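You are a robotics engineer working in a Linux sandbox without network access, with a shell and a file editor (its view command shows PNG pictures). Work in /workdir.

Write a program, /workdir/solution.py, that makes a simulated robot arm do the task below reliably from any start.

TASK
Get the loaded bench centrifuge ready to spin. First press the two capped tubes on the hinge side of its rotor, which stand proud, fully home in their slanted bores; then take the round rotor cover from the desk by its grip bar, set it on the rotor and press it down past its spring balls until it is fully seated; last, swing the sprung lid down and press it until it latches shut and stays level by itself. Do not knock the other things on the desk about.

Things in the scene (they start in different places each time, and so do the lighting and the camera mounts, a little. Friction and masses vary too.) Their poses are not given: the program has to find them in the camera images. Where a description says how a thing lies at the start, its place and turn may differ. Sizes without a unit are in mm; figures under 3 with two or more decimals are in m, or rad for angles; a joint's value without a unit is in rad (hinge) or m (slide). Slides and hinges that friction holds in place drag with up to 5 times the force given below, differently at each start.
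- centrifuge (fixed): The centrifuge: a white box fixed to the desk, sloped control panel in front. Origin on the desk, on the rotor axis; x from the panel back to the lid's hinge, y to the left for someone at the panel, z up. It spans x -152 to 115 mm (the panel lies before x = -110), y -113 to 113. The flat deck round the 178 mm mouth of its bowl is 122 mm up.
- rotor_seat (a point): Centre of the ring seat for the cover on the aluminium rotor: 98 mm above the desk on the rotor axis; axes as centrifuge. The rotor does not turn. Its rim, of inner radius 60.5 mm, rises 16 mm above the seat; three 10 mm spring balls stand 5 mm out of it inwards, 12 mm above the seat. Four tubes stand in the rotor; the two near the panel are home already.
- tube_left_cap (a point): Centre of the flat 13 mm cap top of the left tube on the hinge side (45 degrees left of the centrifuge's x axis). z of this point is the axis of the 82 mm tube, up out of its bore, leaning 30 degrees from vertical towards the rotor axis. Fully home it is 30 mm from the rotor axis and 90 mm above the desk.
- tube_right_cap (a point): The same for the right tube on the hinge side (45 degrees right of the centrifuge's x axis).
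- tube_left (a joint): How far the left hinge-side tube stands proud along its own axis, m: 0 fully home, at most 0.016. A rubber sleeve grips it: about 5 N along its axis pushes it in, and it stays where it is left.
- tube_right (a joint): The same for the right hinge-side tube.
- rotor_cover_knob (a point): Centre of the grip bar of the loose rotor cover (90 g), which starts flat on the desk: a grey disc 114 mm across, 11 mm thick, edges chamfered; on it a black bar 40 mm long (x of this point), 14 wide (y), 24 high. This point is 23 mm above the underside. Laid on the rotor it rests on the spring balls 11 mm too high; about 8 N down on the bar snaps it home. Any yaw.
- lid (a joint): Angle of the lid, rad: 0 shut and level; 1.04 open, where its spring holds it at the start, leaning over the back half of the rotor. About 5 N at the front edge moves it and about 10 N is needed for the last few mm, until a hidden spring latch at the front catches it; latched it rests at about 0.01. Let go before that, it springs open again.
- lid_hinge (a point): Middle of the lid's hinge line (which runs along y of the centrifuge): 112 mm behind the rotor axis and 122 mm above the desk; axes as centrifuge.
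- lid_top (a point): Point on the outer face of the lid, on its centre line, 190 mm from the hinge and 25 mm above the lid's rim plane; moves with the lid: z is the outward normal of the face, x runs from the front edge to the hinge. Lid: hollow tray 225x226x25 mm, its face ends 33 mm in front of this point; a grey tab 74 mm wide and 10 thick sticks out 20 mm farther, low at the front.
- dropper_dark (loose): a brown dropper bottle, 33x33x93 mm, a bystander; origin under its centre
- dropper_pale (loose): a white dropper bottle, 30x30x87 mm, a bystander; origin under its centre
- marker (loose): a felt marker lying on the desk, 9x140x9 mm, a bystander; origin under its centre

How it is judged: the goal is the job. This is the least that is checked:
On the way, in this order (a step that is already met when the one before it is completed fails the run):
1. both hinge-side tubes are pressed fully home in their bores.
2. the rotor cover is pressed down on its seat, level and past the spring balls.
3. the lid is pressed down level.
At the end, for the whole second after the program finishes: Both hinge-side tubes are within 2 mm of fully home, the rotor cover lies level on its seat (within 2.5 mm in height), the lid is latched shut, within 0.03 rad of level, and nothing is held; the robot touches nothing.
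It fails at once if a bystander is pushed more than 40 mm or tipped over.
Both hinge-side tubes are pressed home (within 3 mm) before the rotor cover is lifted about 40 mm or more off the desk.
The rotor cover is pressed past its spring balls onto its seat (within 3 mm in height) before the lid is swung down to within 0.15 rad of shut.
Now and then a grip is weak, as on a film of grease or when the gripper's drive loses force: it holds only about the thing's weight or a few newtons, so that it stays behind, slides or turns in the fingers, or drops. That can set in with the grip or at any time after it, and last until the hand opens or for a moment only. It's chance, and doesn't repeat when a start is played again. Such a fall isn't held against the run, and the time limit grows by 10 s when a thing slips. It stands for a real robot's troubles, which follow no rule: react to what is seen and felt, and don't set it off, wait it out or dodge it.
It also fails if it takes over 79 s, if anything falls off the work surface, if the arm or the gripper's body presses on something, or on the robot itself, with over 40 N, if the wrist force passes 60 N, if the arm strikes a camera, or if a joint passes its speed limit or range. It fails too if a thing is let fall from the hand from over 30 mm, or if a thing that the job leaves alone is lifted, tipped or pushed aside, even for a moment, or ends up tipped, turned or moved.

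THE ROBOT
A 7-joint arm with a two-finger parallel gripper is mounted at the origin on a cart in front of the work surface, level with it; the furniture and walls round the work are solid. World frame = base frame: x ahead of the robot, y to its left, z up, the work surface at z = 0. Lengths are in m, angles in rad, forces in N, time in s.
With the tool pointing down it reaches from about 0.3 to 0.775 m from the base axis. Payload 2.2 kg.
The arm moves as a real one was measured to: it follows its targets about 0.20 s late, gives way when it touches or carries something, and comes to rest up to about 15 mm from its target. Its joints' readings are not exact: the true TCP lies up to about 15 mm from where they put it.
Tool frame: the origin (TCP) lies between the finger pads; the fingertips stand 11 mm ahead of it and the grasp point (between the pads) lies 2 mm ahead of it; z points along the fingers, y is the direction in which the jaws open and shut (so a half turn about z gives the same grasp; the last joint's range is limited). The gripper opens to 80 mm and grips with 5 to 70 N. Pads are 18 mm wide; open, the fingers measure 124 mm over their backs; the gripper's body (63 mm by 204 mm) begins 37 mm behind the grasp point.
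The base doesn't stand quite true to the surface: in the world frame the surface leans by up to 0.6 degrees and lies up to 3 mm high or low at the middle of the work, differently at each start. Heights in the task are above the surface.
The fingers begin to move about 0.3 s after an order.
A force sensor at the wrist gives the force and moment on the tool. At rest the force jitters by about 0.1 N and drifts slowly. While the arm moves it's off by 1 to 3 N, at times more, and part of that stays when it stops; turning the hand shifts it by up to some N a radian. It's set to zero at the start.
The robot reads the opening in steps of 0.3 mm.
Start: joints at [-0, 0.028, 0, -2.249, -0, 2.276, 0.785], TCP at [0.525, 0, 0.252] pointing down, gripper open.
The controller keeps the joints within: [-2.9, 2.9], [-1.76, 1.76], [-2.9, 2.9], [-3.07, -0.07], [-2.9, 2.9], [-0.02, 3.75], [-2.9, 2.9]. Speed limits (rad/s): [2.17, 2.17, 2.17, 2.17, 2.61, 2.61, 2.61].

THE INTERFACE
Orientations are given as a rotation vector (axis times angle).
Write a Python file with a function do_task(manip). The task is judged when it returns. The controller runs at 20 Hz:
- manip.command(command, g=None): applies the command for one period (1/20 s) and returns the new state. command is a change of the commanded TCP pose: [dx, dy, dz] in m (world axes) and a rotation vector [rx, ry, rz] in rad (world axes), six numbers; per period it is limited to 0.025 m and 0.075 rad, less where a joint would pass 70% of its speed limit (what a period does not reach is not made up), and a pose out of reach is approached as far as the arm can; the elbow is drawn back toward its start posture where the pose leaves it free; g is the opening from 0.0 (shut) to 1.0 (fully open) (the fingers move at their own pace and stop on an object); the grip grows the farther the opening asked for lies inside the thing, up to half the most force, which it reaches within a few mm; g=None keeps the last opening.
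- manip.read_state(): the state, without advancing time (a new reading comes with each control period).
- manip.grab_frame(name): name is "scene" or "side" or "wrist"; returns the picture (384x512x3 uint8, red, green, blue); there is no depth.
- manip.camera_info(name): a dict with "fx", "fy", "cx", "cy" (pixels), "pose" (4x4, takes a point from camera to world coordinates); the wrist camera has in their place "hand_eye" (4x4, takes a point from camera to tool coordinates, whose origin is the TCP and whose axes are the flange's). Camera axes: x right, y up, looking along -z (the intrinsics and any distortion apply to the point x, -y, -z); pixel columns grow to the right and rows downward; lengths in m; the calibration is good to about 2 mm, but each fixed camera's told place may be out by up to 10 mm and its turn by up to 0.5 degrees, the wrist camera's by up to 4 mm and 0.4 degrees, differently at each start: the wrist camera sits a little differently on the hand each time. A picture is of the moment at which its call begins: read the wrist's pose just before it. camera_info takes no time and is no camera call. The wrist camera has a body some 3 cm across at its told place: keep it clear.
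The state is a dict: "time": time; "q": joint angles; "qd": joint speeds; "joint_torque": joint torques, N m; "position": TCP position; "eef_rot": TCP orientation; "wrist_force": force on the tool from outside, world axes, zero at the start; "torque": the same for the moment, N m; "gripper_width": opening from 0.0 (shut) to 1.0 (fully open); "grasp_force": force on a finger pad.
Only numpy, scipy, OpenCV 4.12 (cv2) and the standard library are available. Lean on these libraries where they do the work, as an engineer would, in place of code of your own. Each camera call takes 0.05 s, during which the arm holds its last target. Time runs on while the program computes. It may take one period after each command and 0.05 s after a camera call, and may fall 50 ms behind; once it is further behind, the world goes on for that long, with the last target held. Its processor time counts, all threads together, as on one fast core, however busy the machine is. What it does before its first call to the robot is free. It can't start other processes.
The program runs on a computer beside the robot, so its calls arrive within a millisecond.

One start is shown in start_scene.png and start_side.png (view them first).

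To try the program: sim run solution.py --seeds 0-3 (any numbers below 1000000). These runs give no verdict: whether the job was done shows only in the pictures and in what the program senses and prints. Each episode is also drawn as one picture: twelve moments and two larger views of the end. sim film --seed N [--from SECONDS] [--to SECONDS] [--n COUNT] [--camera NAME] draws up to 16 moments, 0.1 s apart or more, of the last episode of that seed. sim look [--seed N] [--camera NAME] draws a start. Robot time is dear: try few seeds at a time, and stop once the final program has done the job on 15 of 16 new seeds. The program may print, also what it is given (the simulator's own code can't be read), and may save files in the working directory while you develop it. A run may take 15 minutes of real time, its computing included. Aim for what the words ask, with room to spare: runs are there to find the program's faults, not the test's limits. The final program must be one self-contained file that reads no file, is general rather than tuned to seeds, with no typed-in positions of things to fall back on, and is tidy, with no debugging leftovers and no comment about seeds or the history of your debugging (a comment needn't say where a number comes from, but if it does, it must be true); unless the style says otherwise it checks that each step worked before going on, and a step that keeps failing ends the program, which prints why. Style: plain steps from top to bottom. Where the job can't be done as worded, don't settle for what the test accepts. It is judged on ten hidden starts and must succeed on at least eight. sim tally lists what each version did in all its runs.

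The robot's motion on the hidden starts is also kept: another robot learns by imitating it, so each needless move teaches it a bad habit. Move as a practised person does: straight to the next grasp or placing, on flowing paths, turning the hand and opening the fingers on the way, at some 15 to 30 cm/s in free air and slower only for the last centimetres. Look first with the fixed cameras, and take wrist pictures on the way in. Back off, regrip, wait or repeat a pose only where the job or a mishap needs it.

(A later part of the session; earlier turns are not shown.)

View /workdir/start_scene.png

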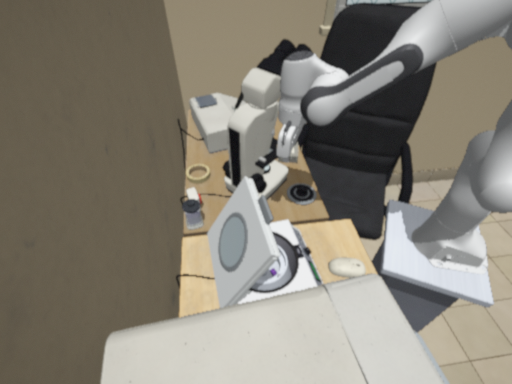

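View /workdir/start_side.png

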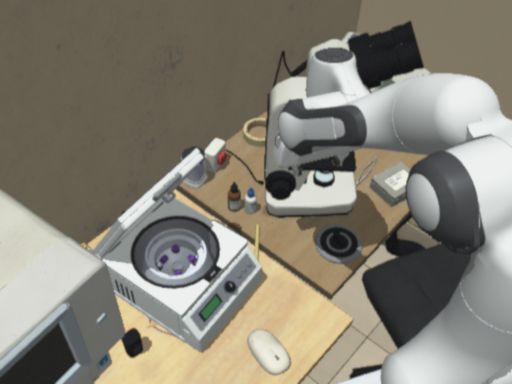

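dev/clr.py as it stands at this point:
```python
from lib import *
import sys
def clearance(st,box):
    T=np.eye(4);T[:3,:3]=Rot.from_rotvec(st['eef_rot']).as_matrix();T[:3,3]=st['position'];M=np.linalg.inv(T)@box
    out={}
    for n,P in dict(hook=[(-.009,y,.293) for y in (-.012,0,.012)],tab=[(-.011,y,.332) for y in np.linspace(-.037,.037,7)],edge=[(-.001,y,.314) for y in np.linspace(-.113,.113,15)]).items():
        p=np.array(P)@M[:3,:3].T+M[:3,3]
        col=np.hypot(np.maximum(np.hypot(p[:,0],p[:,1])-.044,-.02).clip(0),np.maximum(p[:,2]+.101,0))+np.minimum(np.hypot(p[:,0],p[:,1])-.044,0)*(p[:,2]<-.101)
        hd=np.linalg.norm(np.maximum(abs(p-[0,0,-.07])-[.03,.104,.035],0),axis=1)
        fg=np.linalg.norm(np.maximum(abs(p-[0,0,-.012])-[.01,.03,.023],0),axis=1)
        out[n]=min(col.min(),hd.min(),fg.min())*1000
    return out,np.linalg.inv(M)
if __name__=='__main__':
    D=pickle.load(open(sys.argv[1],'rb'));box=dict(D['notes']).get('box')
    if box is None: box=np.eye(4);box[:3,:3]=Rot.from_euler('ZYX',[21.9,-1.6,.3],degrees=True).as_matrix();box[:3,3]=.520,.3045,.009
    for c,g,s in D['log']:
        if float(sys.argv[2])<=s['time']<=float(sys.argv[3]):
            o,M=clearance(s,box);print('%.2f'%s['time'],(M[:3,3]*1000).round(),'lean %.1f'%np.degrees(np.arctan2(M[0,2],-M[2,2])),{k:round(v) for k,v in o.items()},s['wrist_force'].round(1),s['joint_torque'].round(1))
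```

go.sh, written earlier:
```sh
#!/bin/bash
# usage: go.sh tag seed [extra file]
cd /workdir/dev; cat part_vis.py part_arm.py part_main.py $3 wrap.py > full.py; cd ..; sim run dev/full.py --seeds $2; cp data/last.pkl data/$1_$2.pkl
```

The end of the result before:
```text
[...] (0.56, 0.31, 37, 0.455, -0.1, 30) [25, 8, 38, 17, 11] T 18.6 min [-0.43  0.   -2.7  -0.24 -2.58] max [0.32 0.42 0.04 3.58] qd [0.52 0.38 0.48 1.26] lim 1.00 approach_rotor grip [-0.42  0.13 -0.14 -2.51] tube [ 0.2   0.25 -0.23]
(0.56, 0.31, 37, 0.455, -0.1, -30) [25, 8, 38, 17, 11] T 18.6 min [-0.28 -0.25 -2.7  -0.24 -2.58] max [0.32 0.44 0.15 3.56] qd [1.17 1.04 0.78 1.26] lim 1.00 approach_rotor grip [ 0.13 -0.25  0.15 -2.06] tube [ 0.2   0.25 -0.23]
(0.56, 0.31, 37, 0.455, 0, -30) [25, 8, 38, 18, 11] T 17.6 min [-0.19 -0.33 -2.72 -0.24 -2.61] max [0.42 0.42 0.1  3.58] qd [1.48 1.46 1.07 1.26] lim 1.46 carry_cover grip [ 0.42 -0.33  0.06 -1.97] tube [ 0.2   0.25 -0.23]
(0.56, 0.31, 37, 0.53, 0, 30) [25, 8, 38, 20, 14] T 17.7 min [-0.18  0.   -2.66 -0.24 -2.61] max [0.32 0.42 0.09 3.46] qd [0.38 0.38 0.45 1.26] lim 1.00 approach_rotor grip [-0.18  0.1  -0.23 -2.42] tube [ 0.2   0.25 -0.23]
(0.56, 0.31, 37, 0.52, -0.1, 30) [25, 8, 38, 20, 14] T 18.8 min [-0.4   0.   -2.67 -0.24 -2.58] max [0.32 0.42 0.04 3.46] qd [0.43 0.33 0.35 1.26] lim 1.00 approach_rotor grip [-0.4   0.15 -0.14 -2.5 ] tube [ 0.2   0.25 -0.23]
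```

```bash
cd /workdir/dev; ./go.sh c 0; python3 plot.py ../data/c_0.pkl
```

View /workdir/pics/plot.png

```text
seed 0: ran (23.71 s, 0.11 s of it while the program computed)
  peaks (forces smoothed over 0.04 s; joint_speed as a share of its limit): {'wrist_N': 31.06, 'joint_speed': 0.69}
  printed:
    spot 0.5134514570236206
    cover [487.8 -62.1   2.5] [27.01 -1.03 -0.56] 170
    he [ 2.3 -1.4  2.8] 48
    box [523.1 302.8  11.4] [21.79 -2.55 -0.08] 74 eye [-205.  -20.  264.]
    box [519.3 305.2   8.7] [22.   -1.61  0.4 ] 108 eye [-140.  -26.  232.]
    proud {-1: 13.5, 1: 13.2} 3.8083
       4.36 f=0.1 short=46.8 v=105 [ 0.5 -1.   0.5] 0.3
       4.41 f=0.6 short=41.9 v=101 [ 0.8 -0.8  0.6] 0.3
       4.46 f=-0.2 short=36.9 v=94 [ 1.2 -0.6  0.8] 0.3
       4.51 f=-0.3 short=32.2 v=82 [ 1.6 -0.3  1. ] 0.3
       4.56 f=-0.3 short=27.9 v=69 [ 1.9 -0.2  1.1] 0.3
       4.61 f=0.2 short=24.1 v=57 [ 1.9 -0.1  1.1] 0.3
       4.66 f=-0.0 short=21.0 v=48 [ 1.7 -0.   1. ] 0.3
       4.71 f=0.4 short=18.4 v=42 [1.3 0.1 0.7] 0.3
       4.76 f=5.0 short=16.2 v=29 [0.8 0.3 0.4] 0.3
       4.81 f=9.0 short=14.4 v=9 [ 0.7 -0.4  0.4] 0.3
       4.86 f=9.6 short=14.2 v=7 [ 0.5 -0.3  0.4] 0.3
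       4.91 f=9.7 short=14.2 v=3 [ 0.5 -0.2  0.3] 0.3
       4.96 f=10.7 short=14.1 v=3 [ 0.4 -0.3  0.3] 0.3
       5.01 f=10.7 short=14.1 v=5 [ 0.4 -0.2  0.3] 0.3
       5.06 f=10.6 short=14.0 v=8 [ 0.5 -0.1  0.3] 0.3
       5.11 f=10.8 short=13.7 v=7 [ 0.6 -0.   0.4] 0.3
       5.16 f=10.9 short=13.3 v=9 [0.7 0.  0.4] 0.3
       5.21 f=11.0 short=12.9 v=14 [0.7 0.  0.4] 0.3
       5.26 f=11.5 short=12.3 v=23 [0.7 0.1 0.4] 0.3
       5.31 f=11.2 short=11.4 v=31 [0.7 0.1 0.4] 0.3
       5.36 f=11.9 short=10.0 v=36 [0.7 0.1 0.4] 0.3
       5.41 f=11.6 short=8.3 v=41 [0.7 0.1 0.4] 0.3
       5.46 f=11.8 short=6.4 v=42 [0.8 0.1 0.4] 0.3
       5.51 f=11.7 short=4.3 v=42 [0.8 0.2 0.4] 0.3
       5.56 f=22.0 short=2.2 v=28 [0.8 0.1 0.4] 0.3
       5.61 f=23.6 short=0.2 v=4 [ 0.4 -0.4  0.3] 0.3
      press end 5.61 f=23.6 short=0.2 [ 0.4 -0.4  0.3]
       6.36 f=-1.0 short=30.8 v=77 [-5.  -0.1 -1.3] 0.3
       6.41 f=-1.1 short=29.8 v=77 [-3.8  0.1 -0.9] 0.3
       6.46 f=-0.9 short=28.8 v=72 [-2.5 -0.2 -0.7] 0.3
       6.51 f=-0.6 short=27.6 v=60 [-1.1 -0.6 -0.6] 0.3
       6.56 f=-0.7 short=26.3 v=50 [ 0.3 -1.2 -0.6] 0.3
       6.61 f=-1.1 short=24.7 v=41 [ 1.3 -1.6 -0.5] 0.3
       6.66 f=-1.1 short=23.0 v=36 [ 1.9 -1.7 -0.4] 0.3
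       6.71 f=-1.0 short=21.2 v=35 [ 2.2 -1.4 -0.2] 0.3
       6.76 f=-0.9 short=19.5 v=36 [ 2.  -0.8  0. ] 0.3
       6.81 f=-0.9 short=17.8 v=37 [ 1.5 -0.1  0.3] 0.3
       6.86 f=-0.4 short=16.2 v=35 [0.9 0.6 0.6] 0.3
       6.91 f=10.4 short=14.7 v=3 [0.3 0.8 0.5] 0.3
       6.96 f=11.0 short=13.9 v=2 [0.4 0.6 0.4] 0.3
       7.01 f=10.1 short=13.9 v=1 [0.3 0.6 0.4] 0.3
       7.06 f=10.0 short=13.9 v=0 [0.3 0.5 0.4] 0.3
       7.11 f=11.0 short=13.9 v=1 [0.4 0.5 0.4] 0.3
       7.16 f=11.2 short=13.9 v=5 [0.5 0.6 0.4] 0.3
       7.21 f=11.3 short=13.7 v=7 [0.5 0.6 0.5] 0.3
       7.26 f=11.4 short=13.4 v=13 [0.6 0.6 0.5] 0.3
       7.31 f=11.7 short=13.0 v=22 [0.6 0.6 0.5] 0.3
       7.36 f=12.1 short=12.1 v=31 [0.7 0.6 0.5] 0.3
       7.41 f=12.3 short=10.8 v=39 [0.7 0.7 0.5] 0.3
       7.46 f=12.2 short=9.1 v=45 [0.8 0.7 0.6] 0.3
       7.51 f=12.0 short=6.9 v=48 [0.8 0.7 0.6] 0.3
       7.56 f=12.0 short=4.6 v=49 [0.9 0.7 0.6] 0.3
       7.61 f=34.6 short=2.2 v=28 [0.5 0.6 0.5] 0.3
      press end 7.61 f=34.6 short=0.4 [0.5 0.6 0.5]
    box [519.9 304.5   9. ] [21.97 -1.59  0.26] 108 eye [-144.  -27.  237.]
    proud {-1: 0.0, 1: 0.3} 8.6083
    cover [494.1 -59.6   3.3] [27.01 -1.05 -0.79] 167
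    bar 27.0
    cover [493.2 -59.5   4.8] [27.01 -1.05 -0.84] 148
    bar 27.0
    grasp 11.8583 [ 1.6  0.2 -1.6] 0.014572919254658385 2.1699986964449636 [-0.44  0.56  0.28 -2.58  0.02  3.56 -2.7 ]
    cover [474.2 279.1 160. ] [44.89  2.4   1.33] 70
      tcp in cover [-1.2  0.1 26.2] lean 23.9 gap 13.6
    past [-0.3  0.2 -0.1] 68 eye [-144.  -32.  227.]
       15.01 f=-0.2 short=32.7 v=57 [-0.7  0.5 -0. ] 13.6
       15.06 f=0.2 short=32.1 v=54 [-0.6  0.2 -0. ] 13.6
       15.11 f=0.2 short=31.2 v=50 [-0.5 -0.1 -0. ] 13.6
       15.16 f=-0.2 short=30.1 v=49 [-0.3 -0.3 -0. ] 13.6
       15.21 f=0.0 short=28.6 v=47 [-0.2 -0.6 -0. ] 13.6
       15.26 f=-0.2 short=27.0 v=48 [-0.1 -0.7 -0. ] 13.6
       15.31 f=-0.3 short=25.1 v=49 [-0.1 -0.4 -0. ] 13.6
       15.36 f=-0.5 short=22.8 v=49 [0.1 0.  0. ] 13.6
       15.41 f=0.1 short=20.4 v=47 [0.4 0.2 0. ] 13.6
       15.46 f=-0.1 short=18.0 v=42 [0.7 0.2 0. ] 13.6
       15.51 f=-0.4 short=15.8 v=36 [ 0.9 -0.   0. ] 13.6
       15.56 f=-0.2 short=13.9 v=31 [ 1.  -0.3  0. ] 13.6
       15.61 f=1.3 short=12.3 v=25 [ 1.  -0.7  0. ] 13.6
       15.66 f=4.0 short=10.9 v=6 [ 1. -1.  0.] 13.6
       15.71 f=4.0 short=10.2 v=3 [ 0.9 -1.   0. ] 13.6
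       15.76 f=4.5 short=10.0 v=4 [ 0.9 -1.2  0. ] 13.6
       15.81 f=4.9 short=9.9 v=4 [ 0.7 -1.2 -0. ] 13.6
       15.86 f=5.5 short=9.8 v=7 [ 0.7 -1.3 -0. ] 13.6
       15.91 f=6.3 short=9.5 v=8 [ 0.5 -1.4 -0. ] 13.6
       15.96 f=7.3 short=9.2 v=9 [ 0.3 -1.5 -0. ] 13.6
       16.01 f=8.6 short=8.8 v=10 [ 0.  -1.6 -0. ] 13.6
       16.06 f=9.0 short=8.4 v=17 [-0.2 -1.8 -0. ] 13.6
       16.11 f=7.6 short=7.8 v=27 [-0.6 -1.8 -0. ] 13.6
       16.16 f=4.9 short=6.8 v=58 [-0.8 -1.9 -0. ] 13.6
       16.21 f=-1.0 short=5.2 v=113 [ 0.4 -1.3 -0. ] 13.6
       16.26 f=18.6 short=1.2 v=10 [ 0.2 -1.5 -0. ] 13.6
       16.31 f=15.8 short=-0.6 v=0 [ 0.2 -1.6 -0. ] 13.6
      press end 16.31 f=15.8 short=-0.6 [ 0.2 -1.6 -0. ]
    box [520.4 304.5   9.1] [21.9  -1.63  0.28] 108 eye [-151.  -25.  256.]
    cover [519.3 303.8 106.1] [21.9  -1.97  0.3 ] 152
    seated [ 1.5  0.3 97. ] 0.3 17.7083
       20.46 f=-0.1 short=51.1 v=163 [ 1.8 -2.   0. ] 0.3
       20.51 f=-0.2 short=43.2 v=145 [ 2. -2.  0.] 0.3
       20.56 f=-0.1 short=36.0 v=125 [ 2.2 -1.9  0. ] 0.3
       20.61 f=0.0 short=29.6 v=100 [ 2.3 -1.9  0. ] 0.3
       20.66 f=0.2 short=24.1 v=81 [ 2.4 -1.9  0. ] 0.3
       20.71 f=1.7 short=19.8 v=59 [ 2.4 -1.9  0. ] 0.3
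       20.76 f=2.6 short=16.3 v=38 [ 2.3 -1.9  0. ] 0.3
       20.81 f=3.4 short=14.0 v=25 [ 2.3 -1.9  0. ] 0.3
       20.86 f=4.0 short=12.4 v=17 [ 2.4 -1.9  0. ] 0.3
       20.91 f=3.8 short=11.4 v=12 [ 2.4 -1.9  0. ] 0.3
       20.96 f=9.3 short=10.7 v=4 [ 2.5 -1.9  0. ] 0.3
       21.01 f=10.6 short=10.2 v=1 [ 2.5 -1.9  0. ] 0.3
       21.06 f=10.9 short=10.1 v=1 [ 2.4 -1.9  0. ] 0.3
       21.11 f=11.8 short=10.1 v=1 [ 2.5 -1.9  0. ] 0.3
       21.16 f=13.2 short=10.1 v=1 [ 2.4 -1.8  0. ] 0.3
       21.21 f=8.8 short=10.0 v=11 [ 2.5 -1.8  0. ] 0.3
       21.26 f=5.0 short=9.8 v=36 [ 2.7 -1.7  0. ] 0.3
       21.31 f=2.9 short=8.8 v=66 [ 2.8 -1.3  0.1] 0.3
       21.36 f=2.2 short=6.3 v=93 [ 2.8 -0.4  0.1] 0.3
       21.41 f=22.5 short=2.4 v=43 [2.8 0.2 0.1] 0.3
       21.46 f=22.1 short=-1.5 v=21 [2.8 0.2 0.1] 0.3
       21.51 f=15.5 short=-1.7 v=7 [2.8 0.2 0.1] 0.3
      press end 21.51 f=15.5 short=-0.9 [2.8 0.2 0.1]
    lid [-0.8828  0.1052 -0.2489] 22.3083
seed 0 drawn, picture: /workdir/pics/film_17_0.png
1 run
```

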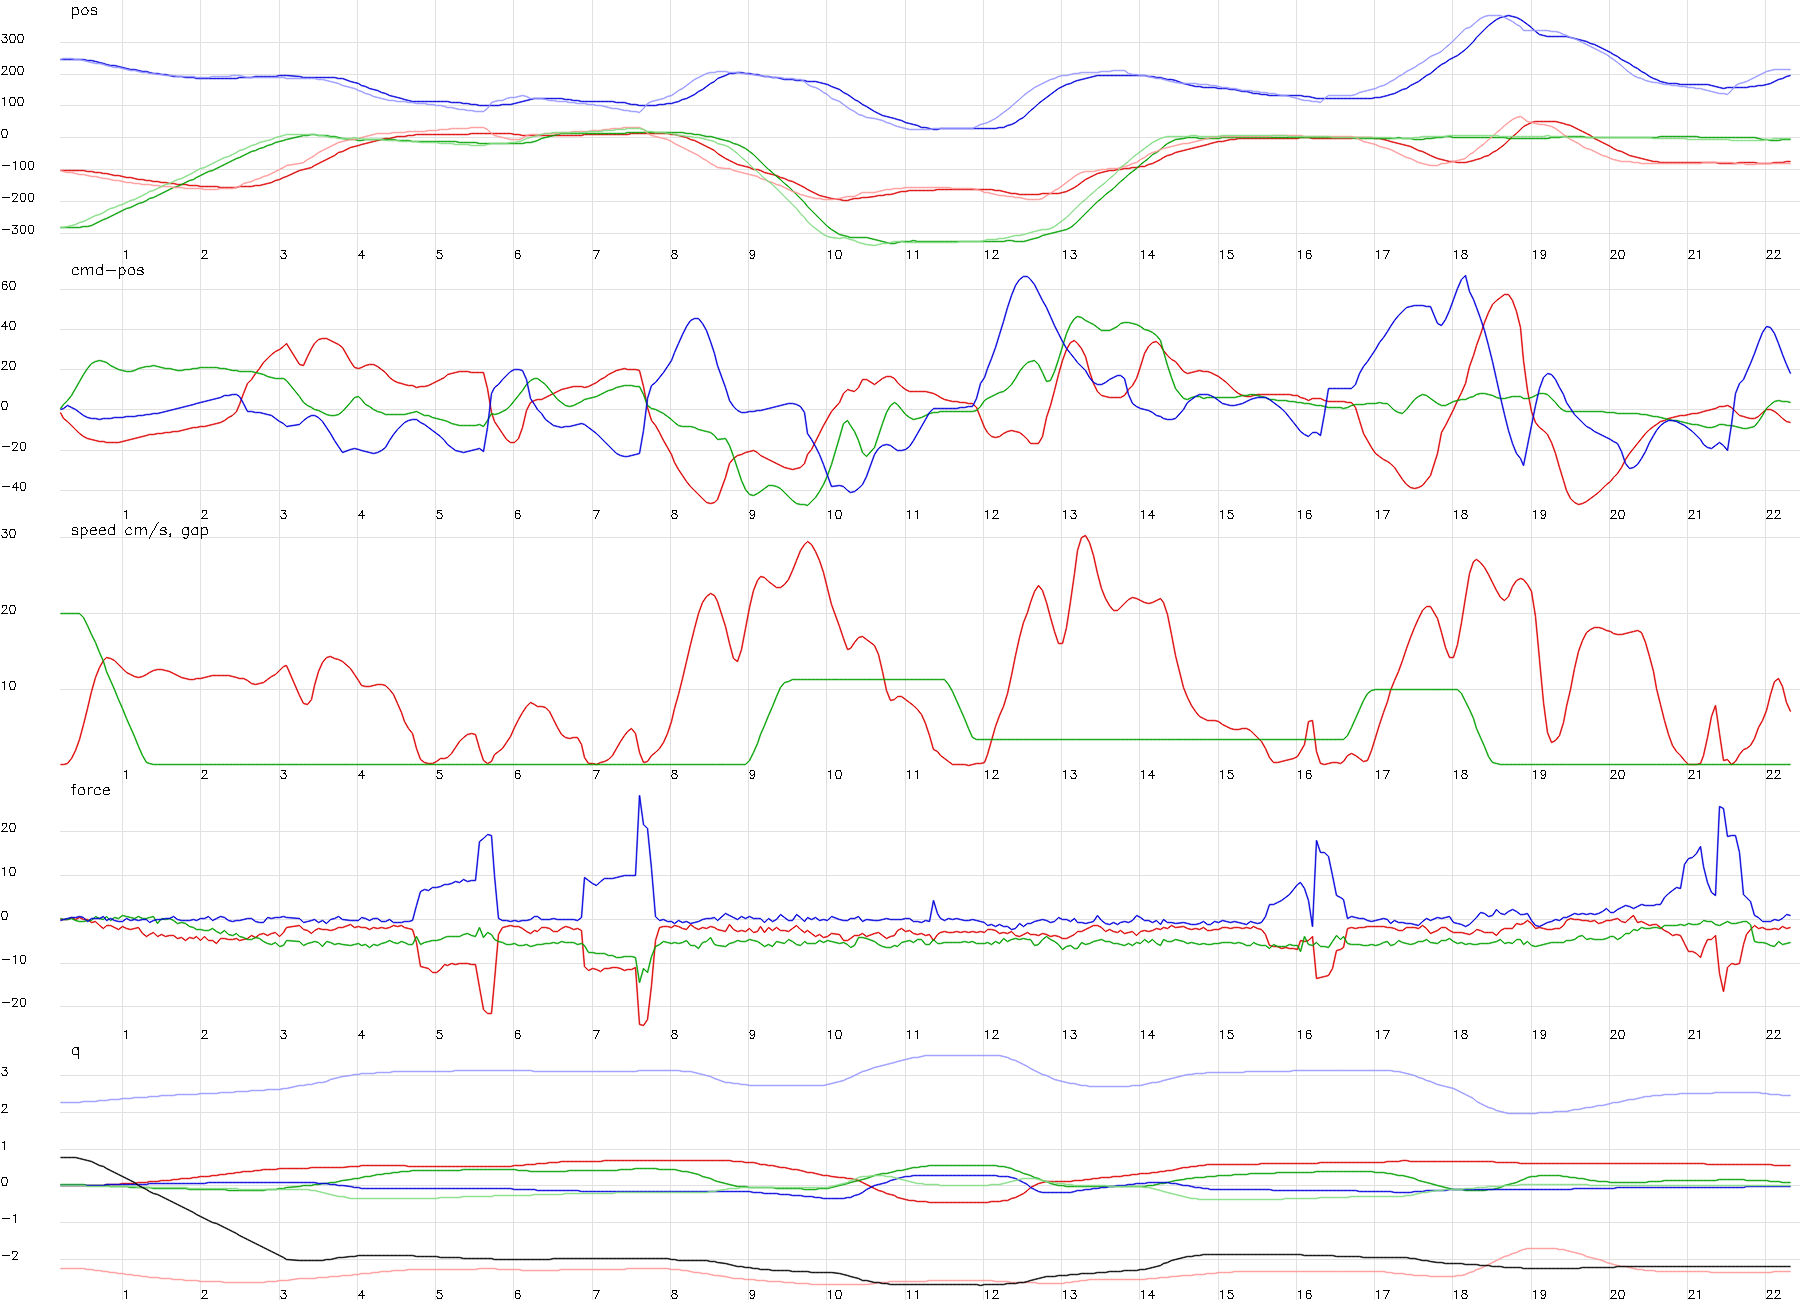

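View /workdir/pics/film_17_0.png

```bash
cd /workdir/dev; python3 clr.py ../data/c_0.pkl 0 19.3 | awk '{print}' | sed 's/\[[^]]*\]$//' | awk 'NR%4==0' | cut -c1-110 | sed -n '17,42p;68,100p'; cd ..; sim film --seed 0 --from 18.2 --to 22.4 --n 16 --camera side
```

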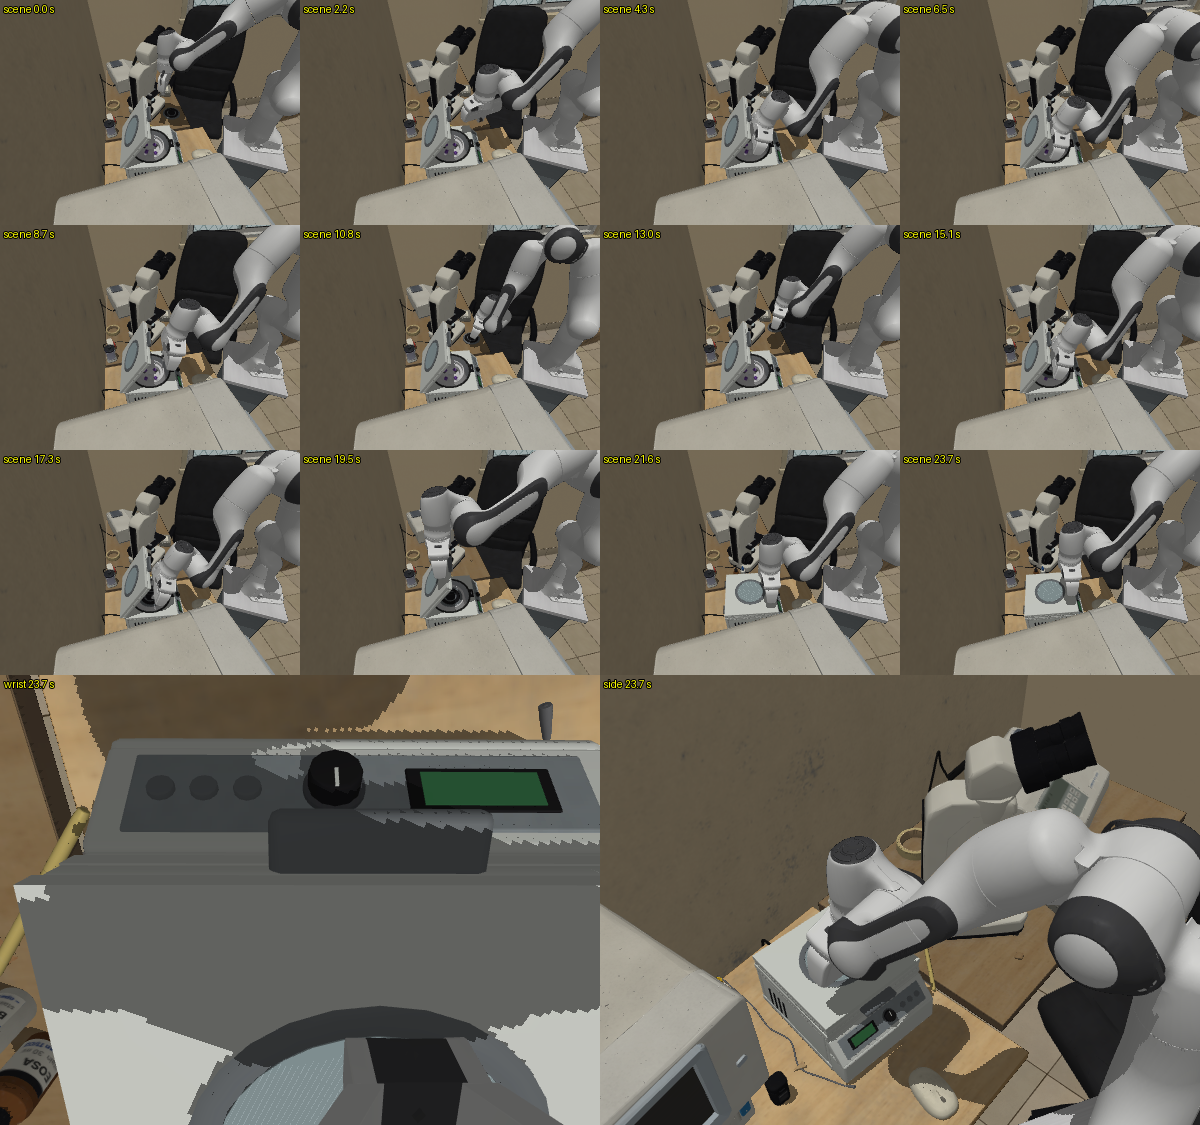

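```text
3.66 [-61.   5. 189.] lean 17.5 {'hook': 41, 'tab': 47, 'edge': 51} [-0.4 -6.  -0.2] 
3.91 [-31.  -5. 178.] lean 22.4 {'hook': 20, 'tab': 33, 'edge': 35} [ 1.  -5.9 -0.3] 
4.11 [-17.  -7. 160.] lean 23.1 {'hook': 16, 'tab': 29, 'edge': 32} [ 0.4 -6.   0. ] 
4.31 [ -6.  -5. 143.] lean 23.2 {'hook': 13, 'tab': 26, 'edge': 28} [ 0.3 -5.8 -0.6] 
4.51 [  3.  -7. 125.] lean 23.1 {'hook': 11, 'tab': 24, 'edge': 27} [ 0.5 -5.9 -0.8] 
4.71 [  8. -11. 115.] lean 23.0 {'hook': 10, 'tab': 24, 'edge': 26} [ 0.  -6.1 -0.3] 
4.91 [  9. -12. 114.] lean 23.1 {'hook': 9, 'tab': 23, 'edge': 25} [-8.8 -9.   6.3] 
5.11 [  9. -12. 113.] lean 23.0 {'hook': 9, 'tab': 23, 'edge': 25} [-8.3 -7.8  7.5] 
5.31 [ 10. -13. 110.] lean 23.1 {'hook': 10, 'tab': 23, 'edge': 25} [-8.1 -7.5  8. ] 
5.51 [ 13. -16. 104.] lean 23.0 {'hook': 10, 'tab': 23, 'edge': 25} [-8.3 -7.6  8.6] 
5.71 [ 15. -17. 102.] lean 23.1 {'hook': 10, 'tab': 23, 'edge': 25} [-19.  -11.4  18.4] 
5.91 [ 13. -18. 105.] lean 23.2 {'hook': 10, 'tab': 24, 'edge': 26} [ 0.6 -5.9 -0.4] 
6.11 [  8. -18. 113.] lean 23.4 {'hook': 12, 'tab': 26, 'edge': 28} [ 0.3 -6.2 -0.4] 
6.31 [  6.  -7. 124.] lean 23.2 {'hook': 9, 'tab': 23, 'edge': 25} [-0.4 -6.5  0.5] 
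6.51 [  6.   8. 124.] lean 23.1 {'hook': 8, 'tab': 22, 'edge': 24} [-0.7 -5.9  0. ] 
6.71 [  6.  14. 119.] lean 22.8 {'hook': 9, 'tab': 22, 'edge': 25} [ 0.2 -5.6 -0. ] 
6.91 [  9.  13. 114.] lean 22.6 {'hook': 8, 'tab': 21, 'edge': 24} [-7.9 -9.7  9.1] 
7.11 [  9.  13. 114.] lean 22.6 {'hook': 8, 'tab': 21, 'edge': 24} [ -8.4 -12.    8.3] 
7.31 [ 10.  14. 112.] lean 22.8 {'hook': 9, 'tab': 22, 'edge': 24} [ -7.2 -12.3   9.2] 
7.51 [ 12.  17. 106.] lean 22.9 {'hook': 10, 'tab': 23, 'edge': 25} [ -7.6 -12.3   9.5] 
7.71 [ 14.  18. 102.] lean 23.0 {'hook': 10, 'tab': 23, 'edge': 25} [-17.3 -20.2  19.9] 
7.91 [ 13.  18. 105.] lean 23.1 {'hook': 10, 'tab': 24, 'edge': 26} [ 0.3 -5.3 -0.2] 
8.11 [  6.  16. 115.] lean 23.4 {'hook': 13, 'tab': 26, 'edge': 28} [ 0.5 -5.7 -0.4] 
8.31 [-10.  10. 136.] lean 22.3 {'hook': 16, 'tab': 29, 'edge': 32} [ 0.4 -6.2 -1. ] 
8.51 [-33.   3. 170.] lean 19.8 {'hook': 21, 'tab': 32, 'edge': 35} [ 0.1 -4.6 -0. ] 
8.76 [-71. -13. 201.] lean 14.8 {'hook': 49, 'tab': 48, 'edge': 54} [ 0.9 -5.7  0.9] 
14.06 [-89. -74. 195.] lean 11.6 {'hook': 65, 'tab': 66, 'edge': 66} [-0.6 -5.2 -0.4] 
14.26 [-69. -36. 189.] lean 15.5 {'hook': 48, 'tab': 50, 'edge': 55} [ 0.1 -6.4 -1.3] 
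14.46 [-47.  -6. 179.] lean 19.5 {'hook': 31, 'tab': 41, 'edge': 45} [-0. -5. -1.] 
14.71 [-30.  -1. 163.] lean 22.5 {'hook': 25, 'tab': 38, 'edge': 41} [ 0.1 -6.  -1.4] 
14.91 [-19.  -1. 158.] lean 23.6 {'hook': 19, 'tab': 33, 'edge': 35} [-0.3 -6.2 -1.4] 
15.11 [ -8.  -0. 154.] lean 23.9 {'hook': 12, 'tab': 25, 'edge': 27} [ 0.3 -5.5 -0.5] 
15.31 [ -2.   0. 147.] lean 24.3 {'hook': 10, 'tab': 24, 'edge': 26} [ 0.1 -5.8 -1. ] 
15.51 [ -2.   0. 138.] lean 24.1 {'hook': 13, 'tab': 27, 'edge': 29} [ 0.1 -6.1 -1.1] 
15.71 [ -2.   1. 134.] lean 24.1 {'hook': 14, 'tab': 28, 'edge': 30} [-3.7 -7.6  3.1] 
15.91 [ -1.   1. 133.] lean 24.2 {'hook': 15, 'tab': 29, 'edge': 30} [-4.1 -7.9  5.5] 
16.11 [ -0.   1. 131.] lean 24.6 {'hook': 15, 'tab': 30, 'edge': 31} [-3.4 -5.7  6.8] 
16.31 [ -1.   1. 124.] lean 24.4 {'hook': 19, 'tab': 33, 'edge': 35} [-10.4 -11.   14.8] 
16.51 [ -1.   1. 124.] lean 24.4 {'hook': 18, 'tab': 33, 'edge': 34} [-5.4 -6.3  5.2] 
16.71 [ -1.  -0. 123.] lean 24.0 {'hook': 18, 'tab': 32, 'edge': 33} [ 0.3 -6.1  0.5] 
16.91 [  0.  -2. 124.] lean 23.9 {'hook': 16, 'tab': 30, 'edge': 32} [ 0.6 -6.1 -0.3] 
17.11 [ -5.  -2. 129.] lean 24.0 {'hook': 19, 'tab': 33, 'edge': 35} [ 0.5 -5.7  0.1] 
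17.31 [-16.  -1. 145.] lean 23.7 {'hook': 22, 'tab': 36, 'edge': 38} [-0.5 -5.5 -0.8] 
17.51 [-33.  -4. 170.] lean 21.2 {'hook': 23, 'tab': 35, 'edge': 38} [ 0.5 -5.9 -1.4] 
17.71 [-55.  -1. 203.] lean 17.1 {'hook': 39, 'tab': 36, 'edge': 42} [-1.  -6.  -0.4] 
17.96 [-74.   3. 245.] lean 14.4 {'hook': 45, 'tab': 50, 'edge': 58} [-0.8 -5.2  0.6] 
18.16 [-77.   1. 277.] lean 10.7 {'hook': 51, 'tab': 45, 'edge': 53} [-0.9 -6.5 -1.7] 
18.36 [-65.   0. 328.] lean 6.2 {'hook': 52, 'tab': 44, 'edge': 53} [-0.2 -6.2  1.5] 
18.56 [-39.   0. 370.] lean 3.2 {'hook': 70, 'tab': 33, 'edge': 53} [-1.6 -6.   2.2] 
18.76 [  3.  -1. 382.] lean 2.0 {'hook': 77, 'tab': 38, 'edge': 56} [ 0.1 -6.1  2.1] 
18.96 [ 43.  -3. 356.] lean 1.2 {'hook': 67, 'tab': 46, 'edge': 46} [ 1.6 -4.9  1.2] 
19.16 [ 52.  -3. 321.] lean -0.5 {'hook': 53, 'tab': 41, 'edge': 43} [ 0.3 -6.1 -1.4] 
picture: /workdir/pics/part_1_0.png
```

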